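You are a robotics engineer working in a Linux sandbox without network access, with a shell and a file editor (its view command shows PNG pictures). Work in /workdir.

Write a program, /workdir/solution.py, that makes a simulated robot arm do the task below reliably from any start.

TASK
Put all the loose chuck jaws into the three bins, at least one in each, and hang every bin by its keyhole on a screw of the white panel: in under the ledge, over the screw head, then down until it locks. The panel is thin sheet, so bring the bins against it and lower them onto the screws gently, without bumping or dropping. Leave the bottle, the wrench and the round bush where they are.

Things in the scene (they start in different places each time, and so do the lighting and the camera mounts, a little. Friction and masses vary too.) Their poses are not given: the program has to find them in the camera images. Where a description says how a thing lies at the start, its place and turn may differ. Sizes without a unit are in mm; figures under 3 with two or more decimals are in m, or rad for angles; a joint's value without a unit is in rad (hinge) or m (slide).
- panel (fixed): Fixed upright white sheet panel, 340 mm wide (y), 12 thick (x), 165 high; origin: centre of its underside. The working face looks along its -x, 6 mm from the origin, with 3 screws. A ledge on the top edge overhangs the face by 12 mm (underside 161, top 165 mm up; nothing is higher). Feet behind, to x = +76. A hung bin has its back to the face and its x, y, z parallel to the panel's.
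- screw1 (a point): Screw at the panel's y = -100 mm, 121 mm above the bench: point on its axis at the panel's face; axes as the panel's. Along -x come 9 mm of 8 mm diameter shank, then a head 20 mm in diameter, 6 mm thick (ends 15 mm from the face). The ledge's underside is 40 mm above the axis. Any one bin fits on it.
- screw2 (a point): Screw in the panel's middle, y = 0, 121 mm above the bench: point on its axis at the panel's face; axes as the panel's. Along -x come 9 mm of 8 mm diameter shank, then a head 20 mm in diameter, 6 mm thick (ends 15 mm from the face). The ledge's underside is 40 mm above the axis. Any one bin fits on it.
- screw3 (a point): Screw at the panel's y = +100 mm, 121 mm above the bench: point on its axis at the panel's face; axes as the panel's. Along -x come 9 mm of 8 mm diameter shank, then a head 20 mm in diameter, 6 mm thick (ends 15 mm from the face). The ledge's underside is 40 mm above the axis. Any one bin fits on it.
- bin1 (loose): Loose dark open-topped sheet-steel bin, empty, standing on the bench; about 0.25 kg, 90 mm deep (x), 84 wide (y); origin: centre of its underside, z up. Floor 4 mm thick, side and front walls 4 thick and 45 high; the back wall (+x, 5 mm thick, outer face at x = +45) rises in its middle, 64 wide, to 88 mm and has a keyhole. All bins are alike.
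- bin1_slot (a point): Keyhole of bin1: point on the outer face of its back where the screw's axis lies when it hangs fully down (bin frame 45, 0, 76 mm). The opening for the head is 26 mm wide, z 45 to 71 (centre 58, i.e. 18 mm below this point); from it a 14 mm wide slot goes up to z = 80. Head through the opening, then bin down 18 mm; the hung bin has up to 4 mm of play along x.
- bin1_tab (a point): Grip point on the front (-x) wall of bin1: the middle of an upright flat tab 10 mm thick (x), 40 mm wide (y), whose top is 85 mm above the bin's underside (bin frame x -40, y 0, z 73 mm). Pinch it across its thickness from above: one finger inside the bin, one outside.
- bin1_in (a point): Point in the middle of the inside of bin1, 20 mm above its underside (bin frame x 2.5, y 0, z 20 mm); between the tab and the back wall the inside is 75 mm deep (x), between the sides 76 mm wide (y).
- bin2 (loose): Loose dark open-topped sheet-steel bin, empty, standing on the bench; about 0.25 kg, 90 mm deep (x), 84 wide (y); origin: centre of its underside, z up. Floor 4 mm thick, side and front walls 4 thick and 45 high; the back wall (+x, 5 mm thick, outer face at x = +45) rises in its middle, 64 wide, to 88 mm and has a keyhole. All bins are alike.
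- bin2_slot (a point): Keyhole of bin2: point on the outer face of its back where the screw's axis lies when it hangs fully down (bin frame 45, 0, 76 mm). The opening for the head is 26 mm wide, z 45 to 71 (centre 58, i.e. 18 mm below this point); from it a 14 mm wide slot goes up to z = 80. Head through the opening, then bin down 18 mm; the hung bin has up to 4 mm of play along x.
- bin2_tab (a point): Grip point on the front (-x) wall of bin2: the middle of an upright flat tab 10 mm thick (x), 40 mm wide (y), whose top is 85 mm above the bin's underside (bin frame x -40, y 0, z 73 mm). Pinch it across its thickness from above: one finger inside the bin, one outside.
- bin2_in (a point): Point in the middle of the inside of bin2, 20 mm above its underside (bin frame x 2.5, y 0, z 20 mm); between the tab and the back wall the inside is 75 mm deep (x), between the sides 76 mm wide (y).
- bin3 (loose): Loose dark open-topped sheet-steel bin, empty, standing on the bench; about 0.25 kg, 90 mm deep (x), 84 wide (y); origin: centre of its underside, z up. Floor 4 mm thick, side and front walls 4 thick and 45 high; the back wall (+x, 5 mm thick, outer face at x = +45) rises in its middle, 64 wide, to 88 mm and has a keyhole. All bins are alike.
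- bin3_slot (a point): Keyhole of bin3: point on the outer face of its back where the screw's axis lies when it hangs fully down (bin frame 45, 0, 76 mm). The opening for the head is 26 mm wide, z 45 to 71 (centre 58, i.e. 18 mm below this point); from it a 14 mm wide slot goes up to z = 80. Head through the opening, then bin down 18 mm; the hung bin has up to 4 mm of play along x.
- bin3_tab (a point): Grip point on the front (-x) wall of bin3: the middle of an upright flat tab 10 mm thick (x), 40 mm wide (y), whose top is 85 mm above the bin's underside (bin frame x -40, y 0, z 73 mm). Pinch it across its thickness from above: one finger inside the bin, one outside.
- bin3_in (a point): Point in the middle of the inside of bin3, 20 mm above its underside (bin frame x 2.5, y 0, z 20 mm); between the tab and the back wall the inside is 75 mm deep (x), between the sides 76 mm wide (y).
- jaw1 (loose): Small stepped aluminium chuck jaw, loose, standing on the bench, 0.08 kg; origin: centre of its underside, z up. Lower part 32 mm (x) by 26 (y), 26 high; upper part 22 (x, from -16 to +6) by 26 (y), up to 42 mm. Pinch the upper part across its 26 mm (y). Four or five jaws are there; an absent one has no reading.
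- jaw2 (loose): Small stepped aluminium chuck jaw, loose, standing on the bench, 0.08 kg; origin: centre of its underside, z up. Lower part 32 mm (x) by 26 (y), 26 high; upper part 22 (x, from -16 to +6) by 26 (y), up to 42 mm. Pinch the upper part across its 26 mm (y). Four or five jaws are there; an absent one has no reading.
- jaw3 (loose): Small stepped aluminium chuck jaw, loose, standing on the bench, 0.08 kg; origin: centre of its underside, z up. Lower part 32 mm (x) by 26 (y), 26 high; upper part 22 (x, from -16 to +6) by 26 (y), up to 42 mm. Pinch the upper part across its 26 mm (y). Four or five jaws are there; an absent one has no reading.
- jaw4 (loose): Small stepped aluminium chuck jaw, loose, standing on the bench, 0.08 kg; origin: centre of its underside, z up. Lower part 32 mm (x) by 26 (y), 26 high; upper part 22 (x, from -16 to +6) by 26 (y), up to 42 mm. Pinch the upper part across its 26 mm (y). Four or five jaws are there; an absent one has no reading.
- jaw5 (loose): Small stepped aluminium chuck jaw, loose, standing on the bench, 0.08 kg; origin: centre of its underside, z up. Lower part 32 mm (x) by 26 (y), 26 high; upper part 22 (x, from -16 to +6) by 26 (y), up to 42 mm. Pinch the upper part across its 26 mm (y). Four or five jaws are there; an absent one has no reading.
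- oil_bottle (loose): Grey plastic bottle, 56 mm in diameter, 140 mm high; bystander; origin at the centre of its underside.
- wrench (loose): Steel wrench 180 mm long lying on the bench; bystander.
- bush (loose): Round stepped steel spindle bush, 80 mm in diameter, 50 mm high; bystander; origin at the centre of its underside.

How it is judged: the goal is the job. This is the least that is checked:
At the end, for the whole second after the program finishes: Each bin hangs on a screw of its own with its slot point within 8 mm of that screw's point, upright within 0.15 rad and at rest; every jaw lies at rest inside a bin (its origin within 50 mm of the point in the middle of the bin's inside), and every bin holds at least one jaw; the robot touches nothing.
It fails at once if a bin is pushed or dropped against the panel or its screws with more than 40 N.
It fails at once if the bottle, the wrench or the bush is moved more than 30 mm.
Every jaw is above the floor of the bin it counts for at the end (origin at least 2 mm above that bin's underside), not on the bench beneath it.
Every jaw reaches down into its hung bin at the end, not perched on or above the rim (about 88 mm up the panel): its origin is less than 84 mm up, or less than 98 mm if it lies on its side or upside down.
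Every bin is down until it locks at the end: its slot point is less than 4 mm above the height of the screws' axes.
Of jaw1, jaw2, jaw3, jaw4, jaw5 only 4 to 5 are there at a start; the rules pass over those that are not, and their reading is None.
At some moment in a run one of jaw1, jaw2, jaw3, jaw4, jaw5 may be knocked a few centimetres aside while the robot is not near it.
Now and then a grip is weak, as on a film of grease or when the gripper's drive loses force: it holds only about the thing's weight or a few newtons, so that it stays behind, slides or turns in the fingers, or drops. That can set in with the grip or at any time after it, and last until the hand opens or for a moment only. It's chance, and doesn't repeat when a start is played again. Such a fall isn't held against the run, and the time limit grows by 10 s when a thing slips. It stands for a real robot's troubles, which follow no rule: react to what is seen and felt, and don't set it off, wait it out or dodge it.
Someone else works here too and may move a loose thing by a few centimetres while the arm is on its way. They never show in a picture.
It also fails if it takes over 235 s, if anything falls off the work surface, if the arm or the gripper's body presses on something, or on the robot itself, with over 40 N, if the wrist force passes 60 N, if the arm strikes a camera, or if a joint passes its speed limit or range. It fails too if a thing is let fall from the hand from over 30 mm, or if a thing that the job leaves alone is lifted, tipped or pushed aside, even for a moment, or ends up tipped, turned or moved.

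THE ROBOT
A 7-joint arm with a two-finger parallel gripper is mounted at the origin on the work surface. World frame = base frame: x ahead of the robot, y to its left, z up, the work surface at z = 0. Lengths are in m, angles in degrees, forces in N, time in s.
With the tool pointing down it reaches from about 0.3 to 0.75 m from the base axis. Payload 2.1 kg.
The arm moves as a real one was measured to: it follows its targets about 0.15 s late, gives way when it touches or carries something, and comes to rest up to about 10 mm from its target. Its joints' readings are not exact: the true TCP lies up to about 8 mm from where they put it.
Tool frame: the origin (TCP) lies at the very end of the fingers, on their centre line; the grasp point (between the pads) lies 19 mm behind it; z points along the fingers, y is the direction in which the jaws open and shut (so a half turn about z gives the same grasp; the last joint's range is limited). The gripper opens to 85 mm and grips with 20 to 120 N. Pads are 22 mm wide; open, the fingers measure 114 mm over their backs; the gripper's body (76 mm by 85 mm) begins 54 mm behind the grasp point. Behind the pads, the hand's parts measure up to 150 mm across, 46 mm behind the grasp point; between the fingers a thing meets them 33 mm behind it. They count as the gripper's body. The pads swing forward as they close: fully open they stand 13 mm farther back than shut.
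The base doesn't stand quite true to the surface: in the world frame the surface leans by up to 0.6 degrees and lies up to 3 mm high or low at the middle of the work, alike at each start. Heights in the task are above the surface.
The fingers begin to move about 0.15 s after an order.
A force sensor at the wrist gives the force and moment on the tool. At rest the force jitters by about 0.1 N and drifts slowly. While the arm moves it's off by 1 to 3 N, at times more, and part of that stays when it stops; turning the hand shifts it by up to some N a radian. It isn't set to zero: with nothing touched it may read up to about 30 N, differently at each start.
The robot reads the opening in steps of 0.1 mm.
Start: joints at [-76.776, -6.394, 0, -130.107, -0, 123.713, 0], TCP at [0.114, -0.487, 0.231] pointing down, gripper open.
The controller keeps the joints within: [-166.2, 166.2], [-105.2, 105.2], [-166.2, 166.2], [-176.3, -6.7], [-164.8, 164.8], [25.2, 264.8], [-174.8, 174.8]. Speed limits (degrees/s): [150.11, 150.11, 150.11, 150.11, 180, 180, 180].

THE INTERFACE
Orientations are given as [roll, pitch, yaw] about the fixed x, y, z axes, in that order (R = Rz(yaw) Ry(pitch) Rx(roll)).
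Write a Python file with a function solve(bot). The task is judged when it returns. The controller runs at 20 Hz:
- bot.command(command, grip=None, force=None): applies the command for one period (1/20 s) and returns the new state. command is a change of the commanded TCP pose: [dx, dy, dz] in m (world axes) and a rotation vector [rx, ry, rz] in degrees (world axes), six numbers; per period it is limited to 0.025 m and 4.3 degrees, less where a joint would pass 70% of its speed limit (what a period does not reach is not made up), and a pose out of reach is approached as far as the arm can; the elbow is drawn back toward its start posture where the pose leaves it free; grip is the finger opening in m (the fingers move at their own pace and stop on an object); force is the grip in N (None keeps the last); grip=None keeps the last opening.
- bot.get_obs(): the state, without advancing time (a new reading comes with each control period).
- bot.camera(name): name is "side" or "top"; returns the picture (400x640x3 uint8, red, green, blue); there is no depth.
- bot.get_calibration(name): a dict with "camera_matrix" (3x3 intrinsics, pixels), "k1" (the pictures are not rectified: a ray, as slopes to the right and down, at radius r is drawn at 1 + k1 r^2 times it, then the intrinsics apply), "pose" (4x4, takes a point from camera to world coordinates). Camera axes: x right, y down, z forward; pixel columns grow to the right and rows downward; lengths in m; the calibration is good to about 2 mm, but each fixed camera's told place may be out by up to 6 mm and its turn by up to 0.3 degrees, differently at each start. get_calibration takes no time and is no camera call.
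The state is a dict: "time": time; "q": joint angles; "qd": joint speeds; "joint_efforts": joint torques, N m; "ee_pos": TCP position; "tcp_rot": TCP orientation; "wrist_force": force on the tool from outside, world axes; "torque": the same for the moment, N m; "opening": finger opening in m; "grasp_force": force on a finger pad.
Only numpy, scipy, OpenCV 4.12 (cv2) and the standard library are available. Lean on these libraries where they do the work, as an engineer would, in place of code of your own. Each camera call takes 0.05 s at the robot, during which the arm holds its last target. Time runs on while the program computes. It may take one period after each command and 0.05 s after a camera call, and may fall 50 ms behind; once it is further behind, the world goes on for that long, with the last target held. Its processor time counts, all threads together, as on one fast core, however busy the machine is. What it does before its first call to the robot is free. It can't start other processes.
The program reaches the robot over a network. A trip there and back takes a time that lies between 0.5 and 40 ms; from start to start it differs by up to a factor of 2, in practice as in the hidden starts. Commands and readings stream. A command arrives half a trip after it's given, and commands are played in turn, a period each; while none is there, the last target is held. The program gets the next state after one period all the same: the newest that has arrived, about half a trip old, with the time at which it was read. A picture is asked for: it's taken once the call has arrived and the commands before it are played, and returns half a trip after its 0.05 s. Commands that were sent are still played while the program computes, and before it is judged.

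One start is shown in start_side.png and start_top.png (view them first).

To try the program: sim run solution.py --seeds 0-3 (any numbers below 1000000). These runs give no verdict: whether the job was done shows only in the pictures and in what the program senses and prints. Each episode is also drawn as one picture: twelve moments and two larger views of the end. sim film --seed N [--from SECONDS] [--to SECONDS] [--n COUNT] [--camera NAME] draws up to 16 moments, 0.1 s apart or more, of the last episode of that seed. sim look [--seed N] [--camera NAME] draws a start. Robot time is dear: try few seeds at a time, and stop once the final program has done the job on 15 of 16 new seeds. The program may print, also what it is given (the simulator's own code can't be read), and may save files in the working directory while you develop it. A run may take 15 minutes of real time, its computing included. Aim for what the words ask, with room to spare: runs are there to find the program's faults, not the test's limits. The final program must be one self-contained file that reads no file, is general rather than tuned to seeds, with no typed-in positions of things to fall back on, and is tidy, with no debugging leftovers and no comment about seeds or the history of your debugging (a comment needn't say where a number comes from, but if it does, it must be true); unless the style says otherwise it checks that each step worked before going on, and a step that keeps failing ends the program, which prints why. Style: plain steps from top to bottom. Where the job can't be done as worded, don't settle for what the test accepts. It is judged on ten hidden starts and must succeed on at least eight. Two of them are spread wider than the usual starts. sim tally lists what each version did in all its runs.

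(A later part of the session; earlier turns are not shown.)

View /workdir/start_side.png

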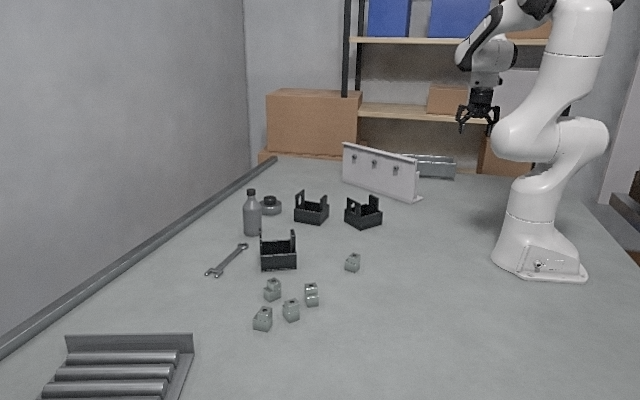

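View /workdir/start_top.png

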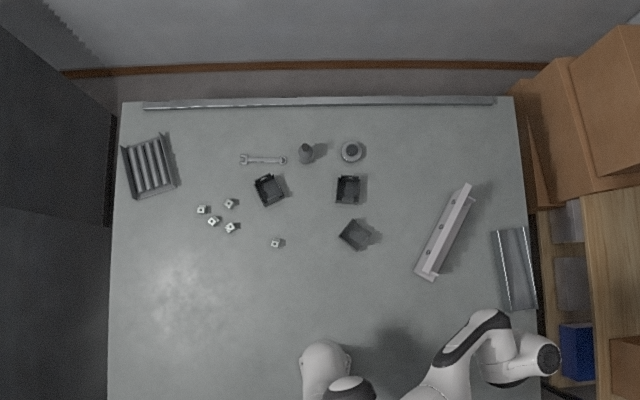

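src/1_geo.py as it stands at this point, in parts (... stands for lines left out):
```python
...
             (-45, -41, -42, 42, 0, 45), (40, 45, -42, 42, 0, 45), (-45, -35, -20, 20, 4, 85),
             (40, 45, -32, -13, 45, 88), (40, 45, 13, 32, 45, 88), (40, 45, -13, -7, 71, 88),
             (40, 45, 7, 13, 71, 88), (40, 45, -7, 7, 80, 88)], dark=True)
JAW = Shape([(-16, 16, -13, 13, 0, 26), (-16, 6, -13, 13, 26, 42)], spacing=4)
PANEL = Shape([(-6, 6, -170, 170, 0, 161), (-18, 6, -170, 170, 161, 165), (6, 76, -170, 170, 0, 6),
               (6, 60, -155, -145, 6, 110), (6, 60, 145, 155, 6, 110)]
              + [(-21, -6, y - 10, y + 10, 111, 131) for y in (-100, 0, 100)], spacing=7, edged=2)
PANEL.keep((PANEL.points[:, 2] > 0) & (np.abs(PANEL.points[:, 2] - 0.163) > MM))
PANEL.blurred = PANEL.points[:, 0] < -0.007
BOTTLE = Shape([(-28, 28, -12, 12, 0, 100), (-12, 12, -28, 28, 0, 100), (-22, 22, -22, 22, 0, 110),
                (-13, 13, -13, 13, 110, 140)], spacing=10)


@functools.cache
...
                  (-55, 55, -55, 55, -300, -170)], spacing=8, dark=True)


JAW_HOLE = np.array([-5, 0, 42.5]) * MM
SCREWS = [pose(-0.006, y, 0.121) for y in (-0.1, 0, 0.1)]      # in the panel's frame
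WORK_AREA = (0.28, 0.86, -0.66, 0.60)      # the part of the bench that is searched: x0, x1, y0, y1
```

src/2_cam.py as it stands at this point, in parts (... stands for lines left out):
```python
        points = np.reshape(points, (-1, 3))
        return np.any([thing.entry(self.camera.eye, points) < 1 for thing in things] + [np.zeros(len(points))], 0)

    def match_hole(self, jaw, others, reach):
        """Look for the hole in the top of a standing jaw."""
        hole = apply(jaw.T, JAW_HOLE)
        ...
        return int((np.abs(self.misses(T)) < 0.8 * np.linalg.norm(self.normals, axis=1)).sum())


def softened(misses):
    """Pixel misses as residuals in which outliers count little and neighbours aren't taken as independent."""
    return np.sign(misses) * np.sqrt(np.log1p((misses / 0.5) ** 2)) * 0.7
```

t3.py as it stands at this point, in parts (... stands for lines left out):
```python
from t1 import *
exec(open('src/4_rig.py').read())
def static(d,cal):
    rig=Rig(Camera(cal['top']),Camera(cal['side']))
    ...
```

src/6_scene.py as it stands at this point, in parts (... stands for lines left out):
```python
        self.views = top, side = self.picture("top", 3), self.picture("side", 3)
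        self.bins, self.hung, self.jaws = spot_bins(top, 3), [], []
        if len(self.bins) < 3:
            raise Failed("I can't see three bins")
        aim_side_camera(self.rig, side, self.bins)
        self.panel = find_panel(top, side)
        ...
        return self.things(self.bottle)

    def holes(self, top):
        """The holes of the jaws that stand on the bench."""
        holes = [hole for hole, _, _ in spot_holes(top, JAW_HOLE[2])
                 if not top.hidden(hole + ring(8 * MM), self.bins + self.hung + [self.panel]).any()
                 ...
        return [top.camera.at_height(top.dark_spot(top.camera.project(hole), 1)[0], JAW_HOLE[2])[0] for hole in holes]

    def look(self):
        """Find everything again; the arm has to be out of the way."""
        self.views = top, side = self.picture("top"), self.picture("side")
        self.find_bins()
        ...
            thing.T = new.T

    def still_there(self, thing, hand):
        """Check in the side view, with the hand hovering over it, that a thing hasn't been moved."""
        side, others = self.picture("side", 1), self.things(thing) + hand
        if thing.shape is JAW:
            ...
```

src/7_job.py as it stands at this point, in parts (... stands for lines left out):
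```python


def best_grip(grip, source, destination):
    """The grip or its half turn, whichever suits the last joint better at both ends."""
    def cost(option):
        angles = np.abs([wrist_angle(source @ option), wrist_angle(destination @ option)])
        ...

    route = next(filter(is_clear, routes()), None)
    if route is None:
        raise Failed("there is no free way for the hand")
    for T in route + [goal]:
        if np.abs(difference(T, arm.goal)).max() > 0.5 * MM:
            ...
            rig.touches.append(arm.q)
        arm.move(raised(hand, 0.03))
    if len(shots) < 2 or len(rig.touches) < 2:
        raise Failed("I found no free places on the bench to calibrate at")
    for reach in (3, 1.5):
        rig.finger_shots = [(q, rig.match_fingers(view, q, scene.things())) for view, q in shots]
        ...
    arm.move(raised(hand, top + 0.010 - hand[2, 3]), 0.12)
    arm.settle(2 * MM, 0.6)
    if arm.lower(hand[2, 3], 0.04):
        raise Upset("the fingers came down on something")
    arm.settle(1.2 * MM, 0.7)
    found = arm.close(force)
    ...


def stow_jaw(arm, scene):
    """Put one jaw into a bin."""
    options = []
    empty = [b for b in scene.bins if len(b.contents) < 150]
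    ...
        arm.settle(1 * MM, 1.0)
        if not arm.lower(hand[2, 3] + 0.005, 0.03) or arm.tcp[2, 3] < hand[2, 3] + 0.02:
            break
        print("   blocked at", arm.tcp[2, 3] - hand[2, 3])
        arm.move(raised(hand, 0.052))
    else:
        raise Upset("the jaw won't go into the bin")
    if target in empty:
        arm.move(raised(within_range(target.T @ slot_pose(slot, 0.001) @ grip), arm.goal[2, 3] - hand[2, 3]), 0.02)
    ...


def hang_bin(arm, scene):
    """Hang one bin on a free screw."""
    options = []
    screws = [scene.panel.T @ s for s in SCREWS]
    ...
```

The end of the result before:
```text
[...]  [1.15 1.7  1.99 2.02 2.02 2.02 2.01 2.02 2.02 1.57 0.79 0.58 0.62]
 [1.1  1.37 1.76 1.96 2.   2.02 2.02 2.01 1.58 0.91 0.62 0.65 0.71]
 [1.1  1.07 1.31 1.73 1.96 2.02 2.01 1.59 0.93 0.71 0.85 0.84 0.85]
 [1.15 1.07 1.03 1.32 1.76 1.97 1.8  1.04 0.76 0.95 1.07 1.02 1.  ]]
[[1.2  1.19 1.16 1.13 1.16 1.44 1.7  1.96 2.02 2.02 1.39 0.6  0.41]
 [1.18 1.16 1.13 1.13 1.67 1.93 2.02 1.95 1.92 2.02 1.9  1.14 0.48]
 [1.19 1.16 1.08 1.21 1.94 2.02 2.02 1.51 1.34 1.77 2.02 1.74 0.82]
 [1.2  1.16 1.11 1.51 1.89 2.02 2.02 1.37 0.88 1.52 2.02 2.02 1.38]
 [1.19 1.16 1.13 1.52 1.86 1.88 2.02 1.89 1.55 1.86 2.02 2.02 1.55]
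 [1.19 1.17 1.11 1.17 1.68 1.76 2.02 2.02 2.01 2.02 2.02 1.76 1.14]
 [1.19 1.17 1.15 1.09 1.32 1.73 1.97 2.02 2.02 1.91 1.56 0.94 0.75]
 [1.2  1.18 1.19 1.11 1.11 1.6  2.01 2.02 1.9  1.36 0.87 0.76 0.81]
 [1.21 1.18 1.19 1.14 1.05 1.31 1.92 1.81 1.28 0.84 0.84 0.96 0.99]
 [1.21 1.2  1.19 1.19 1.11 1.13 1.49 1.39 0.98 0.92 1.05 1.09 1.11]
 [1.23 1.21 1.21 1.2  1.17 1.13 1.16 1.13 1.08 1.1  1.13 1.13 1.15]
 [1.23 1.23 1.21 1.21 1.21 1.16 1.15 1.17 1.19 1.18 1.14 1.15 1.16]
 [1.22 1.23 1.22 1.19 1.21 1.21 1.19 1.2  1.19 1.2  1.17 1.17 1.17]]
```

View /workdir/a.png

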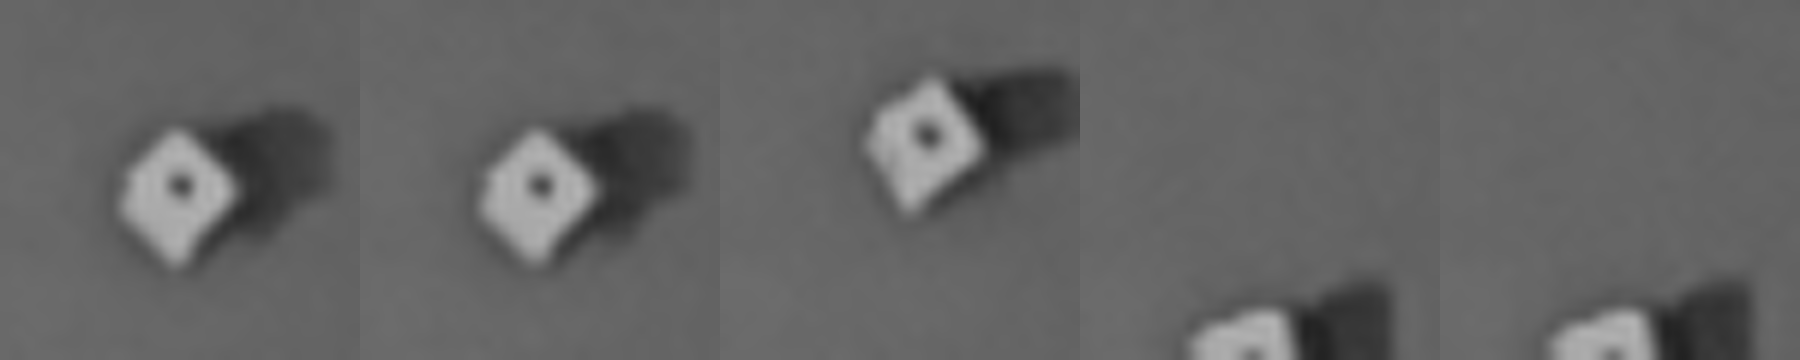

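```bash
cd /workdir; python3 - <<'E'
from ed import *
sub('src/1_geo.py',("WORK_AREA = (0.28, 0.86, -0.66, 0.60) ","WORK_AREA = (0.16, 0.86, -0.66, 0.62) "),
('''def wrap(''','''def raised(T, height):
    return pose(z=height) @ T


def hand_pose(x, y, z, yaw):
    """The hand pointing down."""
    return pose(x, y, z, yaw) @ np.diag([1, -1, -1, 1])


def wrap('''),
('''JAW = Shape([(-16, 16, -13, 13, 0, 26), (-16, 6, -13, 13, 26, 42)], spacing=4)
''','''JAW = Shape([(-16, 16, -13, 13, 0, 26), (-16, 6, -13, 13, 26, 42)], spacing=4)
JAW_CROSSWISE = Shape([(-13, 13, -11, 21, 0, 26), (-13, 13, -11, 11, 26, 42)], spacing=4)
FALLEN_JAWS = [Shape(boxes, spacing=4) for boxes in (
    [(-21, 5, -16, 16, 0, 26), (5, 21, -16, 6, 0, 26)],         # on one side
    [(-21, 5, -16, 16, 0, 26), (5, 21, -6, 16, 0, 26)],         # on the other side
    [(-21, 5, -13, 13, 0, 32), (5, 21, -13, 13, 0, 22)],        # on its back
    [(-21, 5, -13, 13, 0, 32), (5, 21, -13, 13, 10, 32)],       # on its front
    [(-16, 16, -13, 13, 16, 42), (-16, 6, -13, 13, 0, 16)])]    # upside down
'''))
between('src/2_cam.py','def softened','def fit(','''def softened(misses, scale=0.5, weight=0.7):
    """Misses as least-squares residuals in which those much larger than scale count little."""
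    return weight * np.sign(misses) * np.sqrt(np.log1p((misses / scale) ** 2))


''')
between('src/4_rig.py','class Rig',None,'''class Rig:
    """The errors of both cameras' poses, of the base on the bench, of the joint readings and of the finger model."""

    SPREAD = np.r_[([3.5 * MM] * 3 + [0.2 * DEG] * 3) * 2, 2 * MM, 0.35 * DEG, 0.35 * DEG, [0.25 * DEG] * 7, 1 * MM]

    def __init__(self, top, side):
        self.top, self.side = top, side
        self.seen = []              # (thing, matches) in the first pictures
        self.finger_shots = []      # (joints, matches)
        self.touches = []           # joints with the fingertips on the bench
        self.carries = []           # (joints, pixel of the hole) where a jaw was picked and where it was put
        self.releases = []  #dbg
        self.set(np.zeros(len(self.SPREAD)))

    def set(self, errors):
        """Take on these errors, given in units of SPREAD."""
        self.errors = errors
        top, side, base, self.offsets, (self.finger_length,) = np.split(errors * self.SPREAD, [6, 12, 15, 22])
        self.base = twist(np.r_[0, 0, base, 0])
        self.top.T = self.base @ self.top.told @ twist(top)
        self.side.T = self.base @ self.side.told @ twist(side)

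    def tcp(self, q):
        return self.base @ joint_frames(q + self.offsets)[6] @ pose(z=TOOL)

    def add_finger_shot(self, view, q, things):
        """Note where the outline of the shut fingers lies in a side view, if it shows clearly."""
        parts = [Thing(shape, self.tcp(q) @ T) for shape, T in SHUT_FINGERS]
        shifts = pixel_shifts(9, 0.5)
        score = sum(view.rise(pixels + shifts[:, None], normals).clip(-0.15, 0.15).sum(1)
                    for _, pixels, normals, _ in (view.edges(part, things) for part in parts))
        matches = [view.match(part, things, 1.5, shifts[np.argmax(score)]) for part in parts]
        for match, (_, T) in zip(matches, SHUT_FINGERS):
            match.points = apply(T, match.points)
        if all(len(match.points) >= 5 for match in matches):
            self.finger_shots.append((q, matches))

    def add_things(self, views, things, reach):
        self.seen = [(Thing(thing.shape, thing.T),
                      [(view.match_hole if thing.shape is JAW else view.match)(thing, things, reach) for view in views])
                     for thing in things]

    def carry_misses(self, picked, put):
        """A jaw is put down midway between the fingers, and as far along the pads as it was picked."""
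        before, after = (apply(np.linalg.inv(self.tcp(q)), self.top.at_height(pixel, z)[0])
                         for (q, pixel), z in ((picked, JAW_HOLE[2]), (put, JAW_HOLE[2] + BIN_FLOOR)))
        return [after[1], (after[0] - before[0]) / 1.5]

    def adjust(self, reach=1.5):
        """Fit the errors and the poses of the things seen to all that has been noted; return those poses."""
        count, scale = len(self.SPREAD), np.array([0.01, 0.01, 0.1])

        def poses(x):
            return [thing.T @ pose(dx, dy, 0, turn)
                    for (thing, _), (dx, dy, turn) in zip(self.seen, x[count:].reshape(-1, 3) * scale)]

        def residuals(x):
            self.set(x[:count])
            out = [x[:count], 0.3 * x[count:],
                   softened(np.array([self.tcp(q)[2, 3] for q in self.touches]), 1.2 * MM, 3),
                   softened(np.ravel([self.carry_misses(*carry) for carry in self.carries]), 2.4 * MM, 3)]
            shots = [(self.tcp(q) @ pose(z=self.finger_length), matches) for q, matches in self.finger_shots]
            for T, matches in shots + [(T, matches) for T, (_, matches) in zip(poses(x), self.seen)]:
                out += [softened(m.misses(T), reach / 3) for m in matches]
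            return np.concatenate(out)

        x = np.r_[self.errors, np.zeros(3 * len(self.seen))]
        x = least_squares(residuals, x, method="lm", max_nfev=8 * (len(x) + 1), ftol=1e-3).x
        self.set(x[:count])
        for (thing, _), T in zip(self.seen, poses(x)):
            thing.T = T
        return [thing.T for thing, _ in self.seen]

''')
sub('src/4_rig.py',("0.0290, -0.0474","0.0290, -0.0480"))
sub('src/1_geo.py',("JAW_HOLE =","BIN_FLOOR = 0.004\nJAW_HOLE ="))
sub('src/2_cam.py',("softened(m.misses(T) * 1.5 / reach)","softened(m.misses(T), reach / 3)"))
f='src/3_find.py'
sub(f,("np.zeros(11)]","np.zeros(12)]"),("    panel.dbg=np.array([clarity(c) for c in candidates]).reshape(4,-1).max(1)*100\n",""),
("        thing.dbg = [(round(o[0]), round(o[1], 2)) for o in options]\n",""),
('''            share = fit(option, views, rest, reaches=(2.5, 1.5))
            options.append((sum(darkness(view, option, rest) for view in views), share, option.T))
        thing.T = max(options, key=lambda o: o[0])[2]''','''            fit(option, views, rest, reaches=(2.5, 1.5))
            options.append((sum(darkness(view, option, rest) for view in views), option.T))
        thing.T = max(options, key=lambda o: o[0])[1]'''),
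('''    candidates.sort(reverse=True)
    b = Thing(BOTTLE, pose(*grid[candidates[0][1]])); b.dbg = [round(c[0]*1e4,1) for c in candidates[:3]]
    return b
''','''    return Thing(BOTTLE, pose(*grid[max(candidates)[1]]))
'''),
("def spot_bins(top, count, hung=()):","def spot_bins(top, count, hung, arm_points):"),
('''    for thing in hung:
        score[np.linalg.norm(grid[..., :2] - thing.T[:2, 3], axis=2) < 0.08] = 0
''','''    for thing in hung:
        score[np.linalg.norm(grid[..., :2] - thing.T[:2, 3], axis=2) < 0.07] = 0
    likely = score > 0.25
    score[likely] *= ~top.near_sight(grid[likely], arm_points, 0.07)
'''),("    step = 3 * MM\n    grid = bench_grid(0.040","    step = 4 * MM\n    grid = bench_grid(0.040"),
("return [(h, c, l) for h, c, l in zip(holes, contrast, lighter) if c > 0.36 and l > 1.03]","return holes[(contrast > 0.33) & (lighter > 1.02)]"),
('''    yaws = np.arange(0, 360, 10) * DEG
    s = [strength(y) for y in yaws]
    yaw = yaws[np.argmax(s)]
    yaw = max(yaw + np.arange(-6, 7, 3) * DEG, key=strength)
    jaw = jaw_at(hole, yaw); jaw.dbg = np.array(s)
    return jaw
''','''    yaw = max(np.arange(0, 360, 10) * DEG, key=strength)
    return jaw_at(hole, max(yaw + np.arange(-6, 7, 3) * DEG, key=strength))


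def bright_blobs(top, grid):
    """How much brighter than the bench around it a jaw-sized patch is at each point."""
    bench = cv2.medianBlur((top.grey * 100).clip(1, 255).astype(np.uint8), 31) / np.float32(100)
    return sample(blur((top.grey / bench - 1).clip(0, 0.3), 2.5), top.camera.project(grid))


def fit_fallen_jaw(views, point, others):
    """The fallen jaw near a point whose edges best suit the views, and how clear they are."""
    def best_near(shape, T, moves):
        total, count = 0, 0
        for view in views:
            shifts = view.camera.project(T[:3, 3] + moves) - view.camera.project(T[:3, 3])
            rise, counts = edge_rises(view, Thing(shape, T), others, shifts)
            total, count = total + np.sqrt(np.abs(rise).clip(0, 0.15)) @ counts, count + counts.sum()
        return total.max() / max(count, 60), shape, pose(*moves[np.argmax(total)]) @ T

    wide, close = (np.pad(pixel_shifts(reach, step), ((0, 0), (0, 1))) * MM for reach, step in ((8, 2), (2, 1)))
    rough = [best_near(shape, pose(*point[:2], 0, yaw), wide) for shape in FALLEN_JAWS for yaw in np.arange(0, 360, 15) * DEG]
    clarity, shape, T = max((best_near(shape, T @ pose(yaw=turn * DEG), close)
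                             for _, shape, T in sorted(rough, key=lambda r: -r[0])[:8] for turn in (-8, -4, 0, 4, 8)),
                            key=lambda r: r[0])
    return clarity, Thing(shape, T)
'''))
between(f,'def contents',None,'''INSIDE = np.mgrid[-33:38, -35:36, 46:47].reshape(3, -1).T * MM      # a bin's inside, one point per square mm


def inside_view(top, thing):
    """The brightness at the points INSIDE a bin, as a share of the bench's around it."""
    bench = np.median(sample(top.grey, top.camera.project(apply(thing.T, ring(0.075, 24)))))
    return sample(top.grey, top.camera.project(apply(thing.T, INSIDE))) / bench


def patches(chosen):
    """Those of the chosen points INSIDE a bin that form patches, not specks or thin glints."""
    kept = cv2.morphologyEx(chosen.reshape(71, 71).astype(np.uint8), cv2.MORPH_OPEN, np.ones((7, 7)), borderValue=0)
    return INSIDE[kept.ravel() > 0]

''')
sub('src/2_cam.py',('''    def match_hole(''','''    def near_sight(self, points, blockers, radius):
        """Which of the points have one of the blockers (points) within radius of their line of sight."""
        rays = points - self.camera.eye
        rays = rays / np.linalg.norm(rays, axis=1, keepdims=True)
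        return (np.linalg.norm(np.cross(rays[:, None], blockers - self.camera.eye), axis=2) < radius).any(1)

    def match_hole('''))
f='src/5_arm.py'
between(f,'def hand_pose','def wrist_angle','')
sub(f,('''        self.load = 0.0                 # weight of the thing held
        self.width = None               # opening on the thing held
''','''        self.held = None                # a Hold
        self.spread = 85                # mm that the empty fingers were last opened to
'''),("self.load * J[2]","(self.held.weight if self.held else 0) * J[2]"),
('''        if self.width is not None and abs(self.opening - self.width) > 2 * MM:
            self.width = None
            self.halt()
            raise Upset("the thing held has slipped")
''','''        if self.held and self.held.watched and not self.held.is_firm(self.state):
            self.held.watched = False
            pace = difference(goal, self.goals[-2])
            for share in (0.75, 0.5, 0.25, 0, 0, 0):
                self.step(shifted(self.goal, share * pace * [1, 1, pace[2] > 0, 1, 1, 1]))
            raise Upset("the grip gave way")
'''),
('''class Arm:''','''class Hold:
    """A thing between the fingers: its pose T in the tool frame, and the opening and force of the grip."""

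    def __init__(self, thing, grip, opening, force, weight):
        self.thing, self.T, self.opening, self.force, self.weight = thing, np.linalg.inv(grip), opening, force, weight
        self.watched = True

    def is_firm(self, state):
        return abs(state["opening"] - self.opening) < 2 * MM and state["grasp_force"] > 0.4 * self.force


class Arm:'''),
('''    def halt(self):''','''    def outline(self):
        """Points along the arm from its base to the fingertips."""
        joints = np.vstack([np.zeros(3), joint_frames(self.q)[[0, 2, 3, 4, 6], :3, 3], self.tcp[:3, 3]])
        return np.linspace(joints[:-1], joints[1:], 6).reshape(-1, 3)

    def as_things(self, hand):
        """The hand at this pose, and what it holds."""
        if self.held:
            return [Thing(hand_shape(round(self.held.opening / MM)), hand), Thing(self.held.thing.shape, hand @ self.held.T)]
        return [Thing(hand_shape(self.spread), hand)]

    def halt(self):'''),
("        unloaded = self.force\n        for share in np.minimum","        unloaded, trim = self.force, self.trim.copy()\n        for share in np.minimum"),
('''(self.LAG + 1)
                return True''','''(self.LAG + 1)
                self.trim = trim
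                return True'''))
between(f,'    def release',None,'''    def open(self, spread):
        self.spread = spread
        self.step(self.goal, spread * MM)

    def release(self, spread):
        """Open the fingers to spread mm, slowly at first so that the thing held settles."""
        self.held = None
        for grip in np.linspace(self.opening, min(self.opening + 0.010, spread * MM), 6):
            self.step(self.goal, grip)
        self.open(spread)
        self.wait(0.3)

''')
E
cat > src/6_scene.py <<'E'

# ---------------------------------------------------------------- what is where

class Bin(Thing):
    def __init__(self, T):
        super().__init__(BIN, T)
        self.jaws = 0               # jaws known to be in it
        self.inside = None          # its inside as last seen from above
        self.screw = None           # the screw it was offered to, until a look tells whether it hangs there

    def free_length(self, end):
        """Free length of the floor, from the back (end 1) or from the tab (end -1)."""
        return 0.0375 - np.max(end * (patches(self.inside > 0.85)[:, 0] - 0.0025), initial=-0.0375)


class Scene:
    """The things on the bench and on the panel, as last seen."""

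    def __init__(self, bot, arm):
        self.bot, self.arm, self.rig = bot, arm, arm.rig
        self.views = self.first_views = top, side = self.picture("top", 3), self.picture("side", 3)
        self.bins, self.hung = [Bin(thing.T) for thing in spot_bins(top, 3, [], arm.outline())], []
        if len(self.bins) < 3:
            raise Failed("I can't see three bins")
        aim_side_camera(self.rig, side, self.bins)
        self.panel = find_panel(top, side)
        turn_bins(self.views, self.bins, [self.panel])
        self.bottle = find_bottle(top, side, self.bins + [self.panel])
        self.jaws = [jaw_at(hole, 0) for hole in self.holes()]
        self.jaw_count = max(len(self.jaws), 4)
        self.first_jaws = [jaw.T for jaw in self.jaws]
        self.turned = []            # standing jaws whose yaw has been found
        self.carry = None           # the last jaw's pick and release, until it has been seen in its bin
        self.doubted = None         # pose of the last thing that seemed to have been moved
        self.calibrate(3)

    def picture(self, name, count=2):
        return View(getattr(self.rig, name), [self.bot.camera(name) for _ in range(count)])

    def things(self, *but):
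        """Everything that isn't in the hand."""
        but += (self.arm.held.thing,) if self.arm.held else ()
        return [t for t in self.bins + self.hung + self.jaws + [self.panel, self.bottle] if t not in but]

    def calibrate(self, reach):
        """Fit the rig to the first pictures and to all that it has noted since."""
        landmarks = [self.panel] + self.bins + self.jaws
        self.rig.add_things(self.first_views, landmarks, reach)
        for thing, T in zip(landmarks, self.rig.adjust(reach)):
            thing.T = T

    def missing_jaws(self):
        in_hand = self.arm.held is not None and self.arm.held.thing.shape is not BIN
        return self.jaw_count - sum(b.jaws for b in self.bins + self.hung) - len(self.jaws) - in_hand

    def look(self):
        """Find everything again; the arm has to be out of the way."""
        self.views = self.picture("top"), self.picture("side")
        self.learn_from_carry()
        self.check_screws()
        self.find_bins()
        self.bottle = find_bottle(*self.views, self.bins + self.hung + [self.panel])
        self.find_standing_jaws()
        self.find_dropped_jaws()
        for thing in self.bins:
            thing.inside = inside_view(self.views[0], thing)
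        self.jaw_count -= min(self.missing_jaws(), 0)

    def learn_from_carry(self):
        """Where the last jaw stands in its bin shows where the hand really was."""
        if self.carry:
            (picked, q, hole), self.carry = self.carry, None
            pixel, contrast = self.views[0].dark_spot(self.rig.top.project(hole), 2.5)
            if contrast > 0.1:
                print("   carry", contrast, np.array(self.rig.carry_misses(picked, (q, pixel))) * 1e3, end=" ")  #dbg
                self.rig.carries.append((picked, (q, pixel)))
                self.panel.T = self.rig.adjust()[0]
                print(np.ravel([self.rig.carry_misses(*c) for c in self.rig.carries]) * 1e3, self.rig.errors[-1].round(2))  #dbg

    def check_screws(self):
        """See whether the bin that was offered to a screw now hangs on it, fully down."""
        for thing in [b for b in self.bins if b.screw is not None]:
            screw, thing.screw = thing.screw, None
            hung = Thing(BIN, screw @ pose(-0.003) @ twist([0, 0, 0, 0, -2 * DEG, 0]) @ pose(-0.045, 0, -0.076))
            share = fit(hung, self.views, self.things(thing), spread=(3 * MM, 4 * MM, 6 * MM, 2 * DEG, 2 * DEG, 2 * DEG))
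            slot = apply(np.linalg.inv(screw) @ hung.T, [0.045, 0, 0.076])
            print("   hung", round(share, 2), slot * 1e3, difference(np.linalg.inv(screw) @ hung.T, np.eye(4))[3:] / DEG)  #dbg
            if share > 0.5 and np.linalg.norm(slot) < 8 * MM and slot[2] < 4 * MM:
                thing.T = hung.T
                self.bins.remove(thing)
                self.hung.append(thing)

    def find_bins(self):
        def shares():
            return [fit(thing, self.views, self.things(*self.jaws), reaches=(2.5, 1.5)) for thing in self.bins]

        before = [thing.T for thing in self.bins]
        if all(share > 0.62 and apart(thing.T, T) < 6 * MM for share, thing, T in zip(shares(), self.bins, before)):
            return
        found = spot_bins(self.views[0], len(self.bins), self.hung, self.arm.outline())
        if len(found) < len(self.bins):
            raise Upset("a bin is neither on the bench nor on its screw")
        turn_bins(self.views, found, self.hung + [self.panel, self.bottle])
        order = min(itertools.permutations(found), key=lambda p: sum(apart(t.T, T) ** 0.5 for t, T in zip(p, before)))
        for thing, new in zip(self.bins, order):
            thing.T = new.T
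        print("   refound", [b.T[:2, 3] for b in self.bins], np.array(shares()))  #dbg
        if min(shares()) < 0.45:
            raise Upset("a bin isn't standing upright")

    def in_the_open(self, points, margin):
        """Which of the points the top camera sees well clear of the arm, the bins and the panel."""
        clear = ~self.views[0].near_sight(points, self.arm.outline(), 0.115)
        for thing in self.bins + self.hung + [self.panel]:
            clear &= ~self.views[0].hidden(points, [thing]) & (thing.distance(points) > margin)
            clear &= np.linalg.norm(points[:, :2] - thing.T[:2, 3], axis=1) > 0.045
        return clear

    def holes(self):
        """The holes of the jaws that stand on the bench."""
        top = self.views[0]
        holes = spot_holes(top, JAW_HOLE[2])
        return [top.camera.at_height(top.dark_spot(top.camera.project(hole), 1)[0], JAW_HOLE[2])[0]
                for hole in holes[self.in_the_open(holes, 8 * MM)]]

    def find_standing_jaws(self):
        self.jaws = [jaw_at(hole, 0) for hole in self.holes()]
        for jaw in self.jaws:
            jaw.pixel = self.rig.top.project(apply(jaw.T, JAW_HOLE))
            fit_hole(jaw, self.views, self.things())
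            hole = apply(jaw.T, JAW_HOLE)
            same = [old for old in self.turned if np.linalg.norm(old.pixel - jaw.pixel) < 0.4]
            jaw.T = (jaw_at(hole, yaw_of(same[0].T)) if same else turn_jaw(self.views, hole, self.things(jaw))).T
        self.turned = list(self.jaws)

    def find_dropped_jaws(self):
        """Account for missing jaws: they have fallen into a bin, or fallen over on the bench."""
        top = self.views[0]
        for thing in self.bins:
            if self.missing_jaws() > 0 and thing.inside is not None and not thing.jaws > self.counted.get(thing, 0):
                inside = inside_view(top, thing)
                thing.jaws += int(len(patches(inside > 0.7)) - len(patches(thing.inside > 0.7)) > 300)
        if self.missing_jaws() > 0:
            grid = bench_grid(0.03, 3 * MM)
            now, at_first = (bright_blobs(views[0], grid) for views in (self.views, self.first_views))
            points = np.array([grid[cell] for cell in peaks(now, 40, 10) if now[cell] > 0.04 and (
                now[cell] > 2 * at_first[cell] or any(apart(T, pose(*grid[cell])) < 0.04 for T in self.first_jaws))]).reshape(-1, 3)
            points = [p for p in points[self.in_the_open(points, 8 * MM)]
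                      if all(thing.distance(p[None])[0] > 8 * MM for thing in self.jaws + [self.bottle])]
            fits = sorted((fit_fallen_jaw(self.views, p, self.things()) for p in points[:self.missing_jaws() + 1]),
                          key=lambda f: -f[0])
            print("   fallen", [(round(c, 3), FALLEN_JAWS.index(j.shape), j.T[:2, 3], round(yaw_of(j.T) / DEG)) for c, j in fits])  #dbg
            self.jaws += [jaw for clarity, jaw in fits[:self.missing_jaws()] if clarity > 0.14]
        self.counted = {thing: thing.jaws for thing in self.bins}

    def still_there(self, thing):
        """Check in the side view, with the hand hovering over it, that a thing hasn't been moved."""
        side, others = self.picture("side", 1), self.things(thing) + self.arm.as_things(self.arm.tcp)
        if thing.shape is JAW:
            if side.hidden(apply(thing.T, JAW_HOLE) + ring(10 * MM), others).any():
                return True
            match = side.match_hole(thing, others, 3)
            print("   hole", match.misses(thing.T)[:2], end=" ")  #dbg
            return match.sought > 0 and np.abs(match.misses(thing.T)).max() < 1.5
        if thing.shape is BIN:
            match = side.match(thing, others, 1.5)
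            print("   bin", match.hits(thing.T), match.sought, end=" ")  #dbg
            return match.hits(thing.T) >= 0.7 * match.sought
        return edge_strength(side, thing, others) > 0.7 * edge_strength(self.views[1], thing, others)

    def free_spots(self, radius, near):
        """Points of the bench within reach that have nothing within radius, nearest to a given point first."""
        step = 5 * MM
        grid, top = bench_grid(0, step), self.views[0]
        busy = sample(np.abs(blur(top.grey, 0.8) - blur(top.grey, 2)), top.camera.project(grid)) > 0.02
        room = cv2.distanceTransform(np.pad(~busy, 1).astype(np.uint8), cv2.DIST_L2, 5)[1:-1, 1:-1] * step
        reach = np.linalg.norm(grid, axis=2)
        spots = grid[::3, ::3][((room > radius) & (reach > 0.35) & (reach < 0.68) & (grid[..., 0] > 0.3))[::3, ::3]]
        for thing in self.things():
            spots = spots[thing.distance(spots) > radius]
        return spots[np.argsort(np.linalg.norm(spots[:, :2] - near[:2], axis=1))]

E
cat > src/7_job.py <<'E'

# ---------------------------------------------------------------- getting about

def room(things, others):
    return min(thing.clearance(others) for thing in things)


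def travel(arm, scene, goal, lowest=0.0, via=None):
    """Go up, across and down to the goal, no higher than is needed to clear everything."""
    start, others = arm.goal, scene.things()
    pivot = arm.held.T if arm.held else np.eye(4)
    margin = np.clip(min(room(arm.as_things(raised(T, max(lowest - T[2, 3], 0))), others) for T in (start, goal)) - MM,
                     3 * MM, 15 * MM)

    def routes():
        for height in np.arange(max(lowest, min(start[2, 3], goal[2, 3])), 0.29, 0.02):
            first, last = (raised(T, max(height - T[2, 3], 0)) for T in (start, goal))
            yield [first, last]
            if via is not None:
                yield [first, raised(via, height - via[2, 3]), last]

    def is_clear(route):
        for a, b in zip(route, route[1:]):
            length, angle, path = line(a, b, pivot)
            for share in np.linspace(0, 1, int((length + 0.1 * angle) / 0.02) + 2):
                if room(arm.as_things(path(share)), others) < margin:
                    return False
        return True

    route = next(filter(is_clear, routes()), None)
    if route is None:
        raise Upset("there is no free way for the hand")
    for T in route + [goal]:
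        if np.abs(difference(T, arm.goal)).max() > 0.5 * MM:
            arm.move(T, 0.3 if arm.held else 0.38, pivot)


def look(arm, scene):
    """Draw the hand back out of both cameras' way and find everything again.

    If something is then missing, the arm may be hiding it: look once more with the arm to one side.
    """
    angle = np.clip(wrist_angle(arm.goal), -120 * DEG, 120 * DEG)
    for x, y, z in (0.28, 0, 0.14 if arm.held else 0.25), (0.16, -0.28, 0.27):
        travel(arm, scene, hand_pose(x, y, z, np.arctan2(y, x) - angle), 0.12)
        arm.wait(0.1)
        try:
            scene.look()
            trouble = "a jaw is nowhere to be seen" if scene.missing_jaws() > 0 else None
        except Upset as why:
            trouble = why
        if not trouble or arm.held:
            return
        print("   trouble", trouble)  #dbg
    raise Failed(trouble)


def hover(arm, scene, thing, hand, lowest):
    """Go to a pose over a thing; False if the thing is no longer where it was seen."""
    travel(arm, scene, hand, lowest)
    arm.wait(0.15)
    if scene.doubted is not None and apart(scene.doubted, thing.T) < 3 * MM:
        return True                     # it seemed moved before, and a full look found it in the same place
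    if not scene.still_there(thing):
        scene.doubted = thing.T
        return False
    return True


# ---------------------------------------------------------------- picking up and setting down

HALF_TURN = pose(yaw=np.pi)
TAB_GRIP = hand_pose(-0.040, 0, 0.057, np.pi / 2)           # the hand in the bin's frame
BACK_GRIP = hand_pose(0.0425, 0, 0.064, np.pi / 2)
JAW_WEIGHT, BIN_WEIGHT = 0.8, 2.5                           # N
ENOUGH_ROOM = 0.012


def best_grip(grip, source, destination):
    """The grip or its half turn, whichever suits the last joint better at both ends."""
    def cost(option):
        angles = np.abs([wrist_angle(source @ option), wrist_angle(destination @ option)])
        return 20 * np.maximum(angles - WRIST_RANGE, 0) @ [1, 3] + angles.sum()
    return min((grip, grip @ HALF_TURN), key=cost)


def pinch(arm, scene, thing, hand, spread, widths, force):
    """Come down over a thing with the fingers spread mm open and shut them; return the opening on it."""
    hand = within_range(hand)
    above = thing.shape.high[:, 2].max() - hand[2, 3]
    arm.open(spread)
    if not hover(arm, scene, thing, raised(hand, above + 0.035), 0.11):
        raise Upset("the thing has been moved")
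    arm.move(raised(hand, above + 0.010), 0.12)
    arm.settle(2 * MM, 0.6)
    if arm.lower(hand[2, 3], 0.04):
        raise Upset("the fingers came down on something")
    arm.settle(1.2 * MM, 0.7)
    opening = arm.close(force)
    print("   picked", round(opening * 1e3, 1), difference(arm.tcp, hand)[:3] * 1e3)  #dbg
    if not widths[0] <= opening / MM <= widths[1]:
        arm.release(max(spread, round(opening / MM) + 6))
        raise Upset(f"the fingers shut to {opening / MM:.0f} mm, which isn't the thing's width")
    return opening


def pick_bin(arm, scene, thing, grip, thickness):
    opening = pinch(arm, scene, thing, thing.T @ grip, thickness + 18, (thickness - 3, thickness + 1), 80)
    arm.held = Hold(thing, grip, opening, 80, BIN_WEIGHT + JAW_WEIGHT * thing.jaws)
    if thing.clearance([scene.panel]) < 0.022:              # draw it out from under the screws
        arm.move(raised(arm.goal, 0.008))
        arm.move(shifted(arm.goal, np.r_[-0.025 * scene.panel.T[:3, 0], 0, 0, 0]), 0.1)


def set_down(arm, scene, spot=None):
    """Stand what is still in the hand on the bench, by feel, and let go: at a spot, or at the nearest free place."""
    held = arm.held
    held.watched = False
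    grip, origin = np.linalg.inv(held.T), (arm.goal @ held.T)[:3, 3]
    if spot is None and arm.opening > 2 * MM and apart(arm.goal @ held.T, held.thing.T) > 0.012:
        spot = next(iter(scene.free_spots(held.thing.shape.radius + 0.005, origin)), held.thing.T[:3, 3])
    if spot is not None:
        over = within_range(pose(*(spot - origin)[:2]) @ arm.goal)
        travel(arm, scene, raised(over, max(grip[2, 3] + 0.03 - over[2, 3], 0)))
    if arm.opening > 2 * MM:
        if not arm.lower(grip[2, 3] + 0.008, 0.05):
            arm.lower(grip[2, 3] - 0.004, 0.015, held.weight + 2)
    if held.thing.shape is BIN:
        held.thing.T = pose(*(arm.goal @ held.T)[:2, 3], 0, yaw_of(arm.goal @ held.T))
    arm.release(round(max(arm.opening, held.opening) / MM) + 14)


def make_room(arm, scene, needed, own, but=()):
    """If a bin is in the way of the needed things (hands), or the own bin stands where they can't go, move it.

    Returns whether a bin was moved. Jaws in the way are left to the fingers' sense of touch.
    """
    others = [t for t in scene.things(own, *but) if t not in scene.jaws]
    blocker = min(others, key=lambda t: room(needed, [t]))
    if room(needed, [blocker]) > (0.5 * MM if blocker in scene.bins else 4 * MM):
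        return False
    thing = blocker if blocker in scene.bins else own
    if thing not in scene.bins:
        raise Failed("the hand can't get there without touching the bottle or the panel")
    others = scene.things(thing)
    space, grip, thickness = max(((Thing(hand_shape(28), thing.T @ grip).clearance(others, ENOUGH_ROOM), grip, thickness)
                                  for grip, thickness in ((TAB_GRIP, 10), (BACK_GRIP, 5))), key=lambda o: o[0])
    spots = [s for s in scene.free_spots(0.075, thing.T[:3, 3])
             if s[0] > 0.42 and min(t.distance(s[None])[0] for t in (scene.panel, scene.bottle)) > 0.16]
    if space < 1 * MM or not spots:
        raise Failed("a bin is in the way and can't be moved")
    print("   shift", thing.T[:2, 3], spots[0], thickness, space)  #dbg
    pick_bin(arm, scene, thing, best_grip(grip, thing.T, pose(*spots[0], yaw_of(thing.T))), thickness)
    set_down(arm, scene, spots[0])
    return True


# ---------------------------------------------------------------- jaws into bins

def jaw_pinches(jaw):
    """The ways to pinch a jaw, best first: the jaw with y across the fingers, the hand in that frame, the width in mm."""
    if jaw.shape is JAW:
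        return [(jaw, hand_pose(-0.006, 0, 0.023, 0), 26),
                (Thing(JAW_CROSSWISE, jaw.T @ pose(-0.005, 0, 0, -np.pi / 2)), hand_pose(0, 0, 0.031, 0), 22)]
    height = jaw.shape.high[:, 2].max()
    return [(jaw, hand_pose(-0.003, 0, max(0.014, height - 0.019), 0), round(2 * jaw.shape.high[0, 1] / MM))]


def berth(target, end, shape, gap):
    """A jaw on a bin's floor with its +x this far from the back (end 1) or the tab (end -1)."""
    return target.T @ pose(0.0025 + end * (0.0375 - gap - shape.high[:, 0].max()), 0, BIN_FLOOR, 0 if end > 0 else np.pi)


def choose_jaw(arm, scene):
    """The next jaw, how to pinch it and where to put it.

    Bins get their second jaw before the next is begun, which keeps an empty bin for a jaw that falls over.
    """
    empty = [b for b in scene.bins if not b.jaws]
    targets = empty if len(scene.jaws) <= len(empty) else [b for b in scene.bins if b.jaws < 2]
    options = []
    for jaw in scene.jaws:
        for rank, (pinched, grip, width) in enumerate(jaw_pinches(jaw)):
            space = Thing(hand_shape(width + 14), pinched.T @ grip).clearance(scene.things(jaw), 6 * MM)
            length = 2 * pinched.shape.high[:, 0].max()
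            for target, end in itertools.product(targets, (1, -1)):
                spare = target.free_length(end) - length
                there = berth(target, end, pinched.shape, 0.001)
                turned = best_grip(grip, pinched.T, there)
                angles = np.array([wrist_angle(arm.goal), wrist_angle(pinched.T @ turned), wrist_angle(there @ turned)])
                cost = (np.abs(np.diff(angles)).sum() + 50 * np.maximum(np.abs(angles) - WRIST_RANGE, 0).sum()
                        + 8 * (target in empty) + 20 * rank + 30 * (jaw.shape is not JAW) - 6000 * space
                        + 5000 * max(0.006 - spare, 0)
                        - 3000 * Thing(hand_shape(36), there @ turned).clearance(scene.things(target, *scene.jaws), 6 * MM))
                if spare > 0:
                    options.append((cost, jaw, pinched, turned, width, target, end))
    if not options:
        raise Failed("there is no room for the next jaw in any bin")
    return min(options, key=lambda o: o[0])[1:]


def stow_jaw(arm, scene):
    """Put one jaw into a bin."""
    jaw, pinched, grip, width, target, end = choose_jaw(arm, scene)
    shape = pinched.shape
    print("jaw", jaw.T[:2, 3], round(yaw_of(jaw.T) / DEG), width, "to", target.T[:2, 3], end, [(b.jaws, round(b.free_length(1) * 1e3), round(b.free_length(-1) * 1e3)) for b in scene.bins])  #dbg
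    if (make_room(arm, scene, [Thing(hand_shape(width + 14), pinched.T @ grip)], jaw)
            or make_room(arm, scene, [Thing(hand_shape(width + 10), berth(target, end, shape, 0.005) @ grip)], target)):
        return

    # Pick it up and bring it over the bin, wherever that now stands.
    widths = (width - 2.5, width + 1.5) if jaw.shape is JAW else (20, 34)
    opening = pinch(arm, scene, jaw, pinched.T @ grip, width + (14 if jaw.shape is JAW else 20), widths, 40)
    picked_at = arm.q
    scene.jaws.remove(jaw)
    arm.held = Hold(pinched, grip, opening, 40, JAW_WEIGHT)
    for _ in range(3):
        spare = target.free_length(end) - 2 * shape.high[:, 0].max()
        gap = spare / 2 if target.jaws or jaw.shape is not JAW else 0.009
        if hover(arm, scene, target, raised(within_range(berth(target, end, shape, gap) @ grip), 0.092), 0.085):
            break
        look(arm, scene)
    else:
        raise Upset("the bin keeps moving")

    # Lower it in; if it meets the rim or the other jaw, try a little to either side.
    for shift in (0, -0.004, 0.004):
        hand = within_range(berth(target, end, shape, gap + shift) @ grip)
        arm.move(raised(hand, 0.052), 0.12)
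        arm.settle(1 * MM, 1.0)
        arm.held.watched = False
        if not arm.lower(hand[2, 3] + 0.005, 0.03) or arm.tcp[2, 3] < hand[2, 3] + 0.018:
            break
        print("   blocked at", round(1e3 * (arm.tcp[2, 3] - hand[2, 3]), 1))  #dbg
        arm.move(raised(hand, 0.052))
        arm.held.watched = True
    else:
        raise Upset("the jaw won't go into the bin")

    # A first jaw goes up to the wall, to leave room for a second.
    if not target.jaws and jaw.shape is JAW:
        arm.move(raised(within_range(berth(target, end, shape, 0.001) @ grip), arm.goal[2, 3] - hand[2, 3]), 0.02)
    touched = arm.lower(hand[2, 3] - 0.006, 0.012, 3)
    print("   placed", touched, round(1e3 * (arm.tcp[2, 3] - hand[2, 3]), 1), arm.held.is_firm(arm.state))  #dbg
    if touched and shape is JAW and abs(arm.tcp[2, 3] - hand[2, 3]) < 2 * MM:
        scene.carry = (picked_at, jaw.pixel), arm.q, apply(arm.tcp @ arm.held.T, JAW_HOLE)
    if abs(arm.opening - opening) < 4 * MM:
        target.jaws += 1
    arm.release(round(opening / MM) + 11)
    arm.move(raised(arm.goal, 0.11 - arm.goal[2, 3]), 0.15)


# ---------------------------------------------------------------- bins onto screws

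def offered(screw, depth, y=0.0, z=0.0):
    """The bin with its back this far from the panel and its keyhole's opening round the screw's axis."""
    return screw @ pose(-0.045 - depth, y, z - 0.060)


def bin_in_hand(T):
    return [Thing(BIN, T), Thing(hand_shape(28), T @ TAB_GRIP)]


def choose_bin(scene):
    """The next bin and its screw: with room for the hand at both ends, and otherwise the shortest way."""
    screws = [scene.panel.T @ screw for screw in SCREWS]
    screws = [s for s in screws if all(apart(offered(s, 0), hung.T) > 0.04 for hung in scene.hung)]

    def cost(option):
        thing, screw = option
        space = min(ENOUGH_ROOM, room(bin_in_hand(thing.T)[1:], scene.things(thing)),
                    room(approach(screw), scene.things(thing, scene.panel, *scene.hung)))
        return apart(thing.T, screw) - 100 * space
    return min(itertools.product(scene.bins, screws), key=cost)


def approach(screw):
    """The space that the bin and the hand take up in front of a screw."""
    return bin_in_hand(offered(screw, 0.027)) + bin_in_hand(offered(screw, 0, 0, -0.018))


def see_held_bin(arm, scene):
    """Measure in the side view how the bin sits in the hand."""
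    side = scene.picture("side", 3)
    hand, thing = arm.as_things(arm.tcp)
    others, expected = scene.things() + [hand], thing.T

    def clarity(T):
        _, pixels, normals, _ = side.edges(Thing(BIN, T), others)
        return side.rise(pixels + pixel_shifts(1)[:, None], normals).clip(-0.1, 0.1).sum(1).max() / max(len(pixels), 1)

    thing.T = max((raised(expected, -drop) for drop in np.arange(0, 0.025, 0.004)), key=clarity)
    share = fit(thing, [side], others, spread=(1.5 * MM, 4 * MM, 4 * MM, 1.5 * DEG, 1 * DEG, 0.7 * DEG))
    print("   held", round(share, 2), difference(np.linalg.inv(expected) @ thing.T, np.eye(4)) * [1e3, 1e3, 1e3, 57, 57, 57])  #dbg
    if share < 0.55 or thing.T[2, 3] < expected[2, 3] - 0.014:
        raise Upset("the bin has slid or turned in the fingers")
    arm.held.T = np.linalg.inv(arm.tcp) @ thing.T


def thread(arm, screw):
    """Bring the keyhole over the screw's head and lower the bin until the screw carries it.

    Returns whether that worked; if not, the bin is back in front of the screw or has left the hand.
    """
    held, inward = arm.held, screw[:3, 0]
    grip = np.linalg.inv(held.T)

    def keyhole():
        return apply(np.linalg.inv(screw) @ arm.tcp @ held.T, [0.045, 0, 0.060])

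    for y, z in np.array([(0, 0), (3, 0), (-3, 0), (0, -3), (0, 3), (4, -3), (-4, -3), (-4, 3), (4, 3)]) * MM:
        start = offered(screw, 0.021, y, z) @ grip
        arm.move(start, 0.03)
        arm.settle(0.8 * MM, 1.2)
        print("   before", keyhole() * 1e3, end="")  #dbg
        arm.feel(inward, 0.031, 0.010, 3)
        print("   in", keyhole() * 1e3, end="")  #dbg
        if keyhole()[0] > -0.006 and arm.opening > 2 * MM:          # against the panel, not the head
            arm.move(shifted(arm.goal, np.r_[-2 * MM * inward, 0, 0, 0]))
            arm.wait(0.2)
            through, hanging = arm.goal, arm.force[2]
            arm.feel([0, 0, -1], 0.027, 0.010, held.weight + 1.5)
            print("   down", keyhole() * 1e3, round(arm.force[2] - hanging, 1))  #dbg
            if keyhole()[2] - z < -0.012 and arm.force[2] - hanging > 0.6 * held.weight:
                return True
            if not held.is_firm(arm.state) and keyhole()[2] - z < -0.012:
                return True             # the weak grip has let it sink onto the screw
            arm.move(through, 0.02)
        arm.feel(-inward, max(keyhole()[0] + 0.021, 0), 0.02, 8)
        if not held.is_firm(arm.state):
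            break
    return False


def hang_bin(arm, scene):
    """Hang one bin on a free screw."""
    thing, screw = choose_bin(scene)
    print("bin", thing.T[:2, 3], round(yaw_of(thing.T) / DEG), "to", screw[:2, 3])  #dbg
    if (make_room(arm, scene, bin_in_hand(thing.T)[1:], thing)
            or make_room(arm, scene, approach(screw), thing, [scene.panel] + scene.hung)):
        return

    # Carry it to just in front of the screw and line the keyhole up by eye.
    front = offered(screw, 0.027)
    grip = best_grip(TAB_GRIP, thing.T, front)
    pick_bin(arm, scene, thing, grip, 10)
    travel(arm, scene, front @ grip, (front @ grip)[2, 3], via=offered(screw, 0.09) @ grip)
    for _ in range(3):
        arm.settle(1 * MM, 1.0)
        see_held_bin(arm, scene)
        error = difference(arm.goal @ arm.held.T, front)
        arm.move(front @ np.linalg.inv(arm.held.T), 0.05)
        if np.linalg.norm(error[:3]) < 4 * MM:
            break

    # Over the head, down, and let go. The next look tells whether it hangs.
    thing.screw, arm.held.watched = screw, False
    if not thread(arm, screw):
        raise Upset("the keyhole won't go onto the screw")
    arm.release(28)
    arm.move(raised(arm.goal, 0.05), 0.12)


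# ---------------------------------------------------------------- the job

def calibrate(arm, scene):
    """Show the shut fingers to the side camera and touch the bench: near the panel, the bins and the jaws."""
    rig, side, used = scene.rig, scene.views[1], []
    arm.open(0)
    places = [apply(scene.panel.T, [-0.1, 0, 0])] + [np.mean([t.T[:3, 3] for t in group], 0)
                                                     for group in (scene.bins, scene.jaws) if group]

    def poses_near(place):
        for spot in scene.free_spots(0.03, place):
            sight = rig.side.eye - spot
            hand = hand_pose(*spot[:2], 0.016, np.arctan2(sight[1], sight[0]))
            parts = [Thing(shape, hand @ T) for shape, T in SHUT_FINGERS]
            if (all(apart(hand, T) > 0.15 for T in used) and room(arm.as_things(hand), scene.things()) >= 0.03
                    and all(len(side.edges(p, scene.things())[0]) >= 0.8 * len(side.edges(p)[0]) for p in parts)):
                yield min((hand, hand @ HALF_TURN), key=lambda T: abs(wrist_angle(T) - wrist_angle(arm.goal)))

    for place in places + places:
        hand = next(poses_near(place), None)
        if hand is None or min(len(rig.finger_shots), len(rig.touches)) == 3:
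            continue
        used.append(hand)
        travel(arm, scene, raised(hand, 0.045), 0.11)
        arm.wait(0.1)
        if not arm.lower(hand[2, 3], 0.045):
            arm.settle(1 * MM, 0.5)
            view = scene.picture("side")
            rig.add_finger_shot(view, np.array(scene.bot.get_obs()["q"]) * DEG, scene.things())
            if arm.lower(-0.015, 0.010, 3):
                arm.wait(0.1)
                rig.touches.append(arm.q)
        arm.move(raised(arm.goal, 0.045))
    if min(len(rig.finger_shots), len(rig.touches)) < 2:
        raise Failed("I found no free places on the bench to calibrate at")
    scene.calibrate(3)
    scene.calibrate(1.5)
    print("calib", np.round(rig.errors, 1), np.array([rig.tcp(q)[2, 3] * 1e3 for q in rig.touches]), np.array([np.median(m.misses(rig.tcp(q))) for q, ms in rig.finger_shots for m in ms]))  #dbg


def attempt(step, arm, scene):
    """Do a step and look at the result. After an upset, set down what is in the hand."""
    print(round(arm.state["time"], 1), end=" ")  #dbg
    try:
        step(arm, scene)
    except Upset as why:
        print(round(arm.state["time"], 1), "UPSET", arm.opening, arm.state["grasp_force"], end=" ")  #dbg
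        print("Starting again:", why)
        if arm.held:
            set_down(arm, scene)
    look(arm, scene)


def repeat(step, arm, scene, progress, what):
    """Attempt a step until it makes progress."""
    before = progress()
    for _ in range(5):
        attempt(step, arm, scene)
        if progress() != before:
            return
    raise Failed(f"{what} failed five times running")


def solve(bot):
    np.set_printoptions(precision=2, suppress=True, linewidth=200)  #dbg
    try:
        # 1. Find everything and calibrate the cameras against the arm.
        arm = Arm(bot, Rig(Camera(bot.get_calibration("top")), Camera(bot.get_calibration("side"))))
        scene = Scene(bot, arm)
        calibrate(arm, scene)
        look(arm, scene)

        while scene.bins:
            # 2. Put the jaws into the bins while these stand on the bench.
            while scene.jaws:
                repeat(stow_jaw, arm, scene, lambda: sum(b.jaws for b in scene.bins), "putting a jaw into a bin")
            if not all(b.jaws for b in scene.bins):
                raise Failed("a bin is empty and no jaw is left")

            # 3. Hang the next bin.
            repeat(hang_bin, arm, scene, lambda: (len(scene.bins), len(scene.jaws)), "hanging a bin")

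        print("Done: three bins hang on the panel, with", [b.jaws for b in scene.hung], "jaws in them.")
    except (Failed, Upset) as why:
        print("Stopped:", why)
E
python3 - <<'E'
from ed import *
sub('src/3_find.py',('''def turn_jaw(''','''def fit_hole(jaw, views, others):
    """Move a standing jaw to where the views, taken together, show its hole."""
    matches = [view.match_hole(jaw, others, 1.5) for view in views]

    def residuals(move):
        return np.concatenate([softened(m.misses(pose(*move * MM) @ jaw.T)) for m in matches] + [move / 5])
    jaw.T = pose(*least_squares(residuals, np.zeros(2), method="lm").x * MM) @ jaw.T


def turn_jaw('''))
sub('src/6_scene.py',("        self.carry = None  ","        self.counted = {}           # jaws in each bin at the last look\n        self.carry = None  "))
sub('inb.py',("h,_,_ in","h in"))
E
./go.sh 0 3 5 7
```

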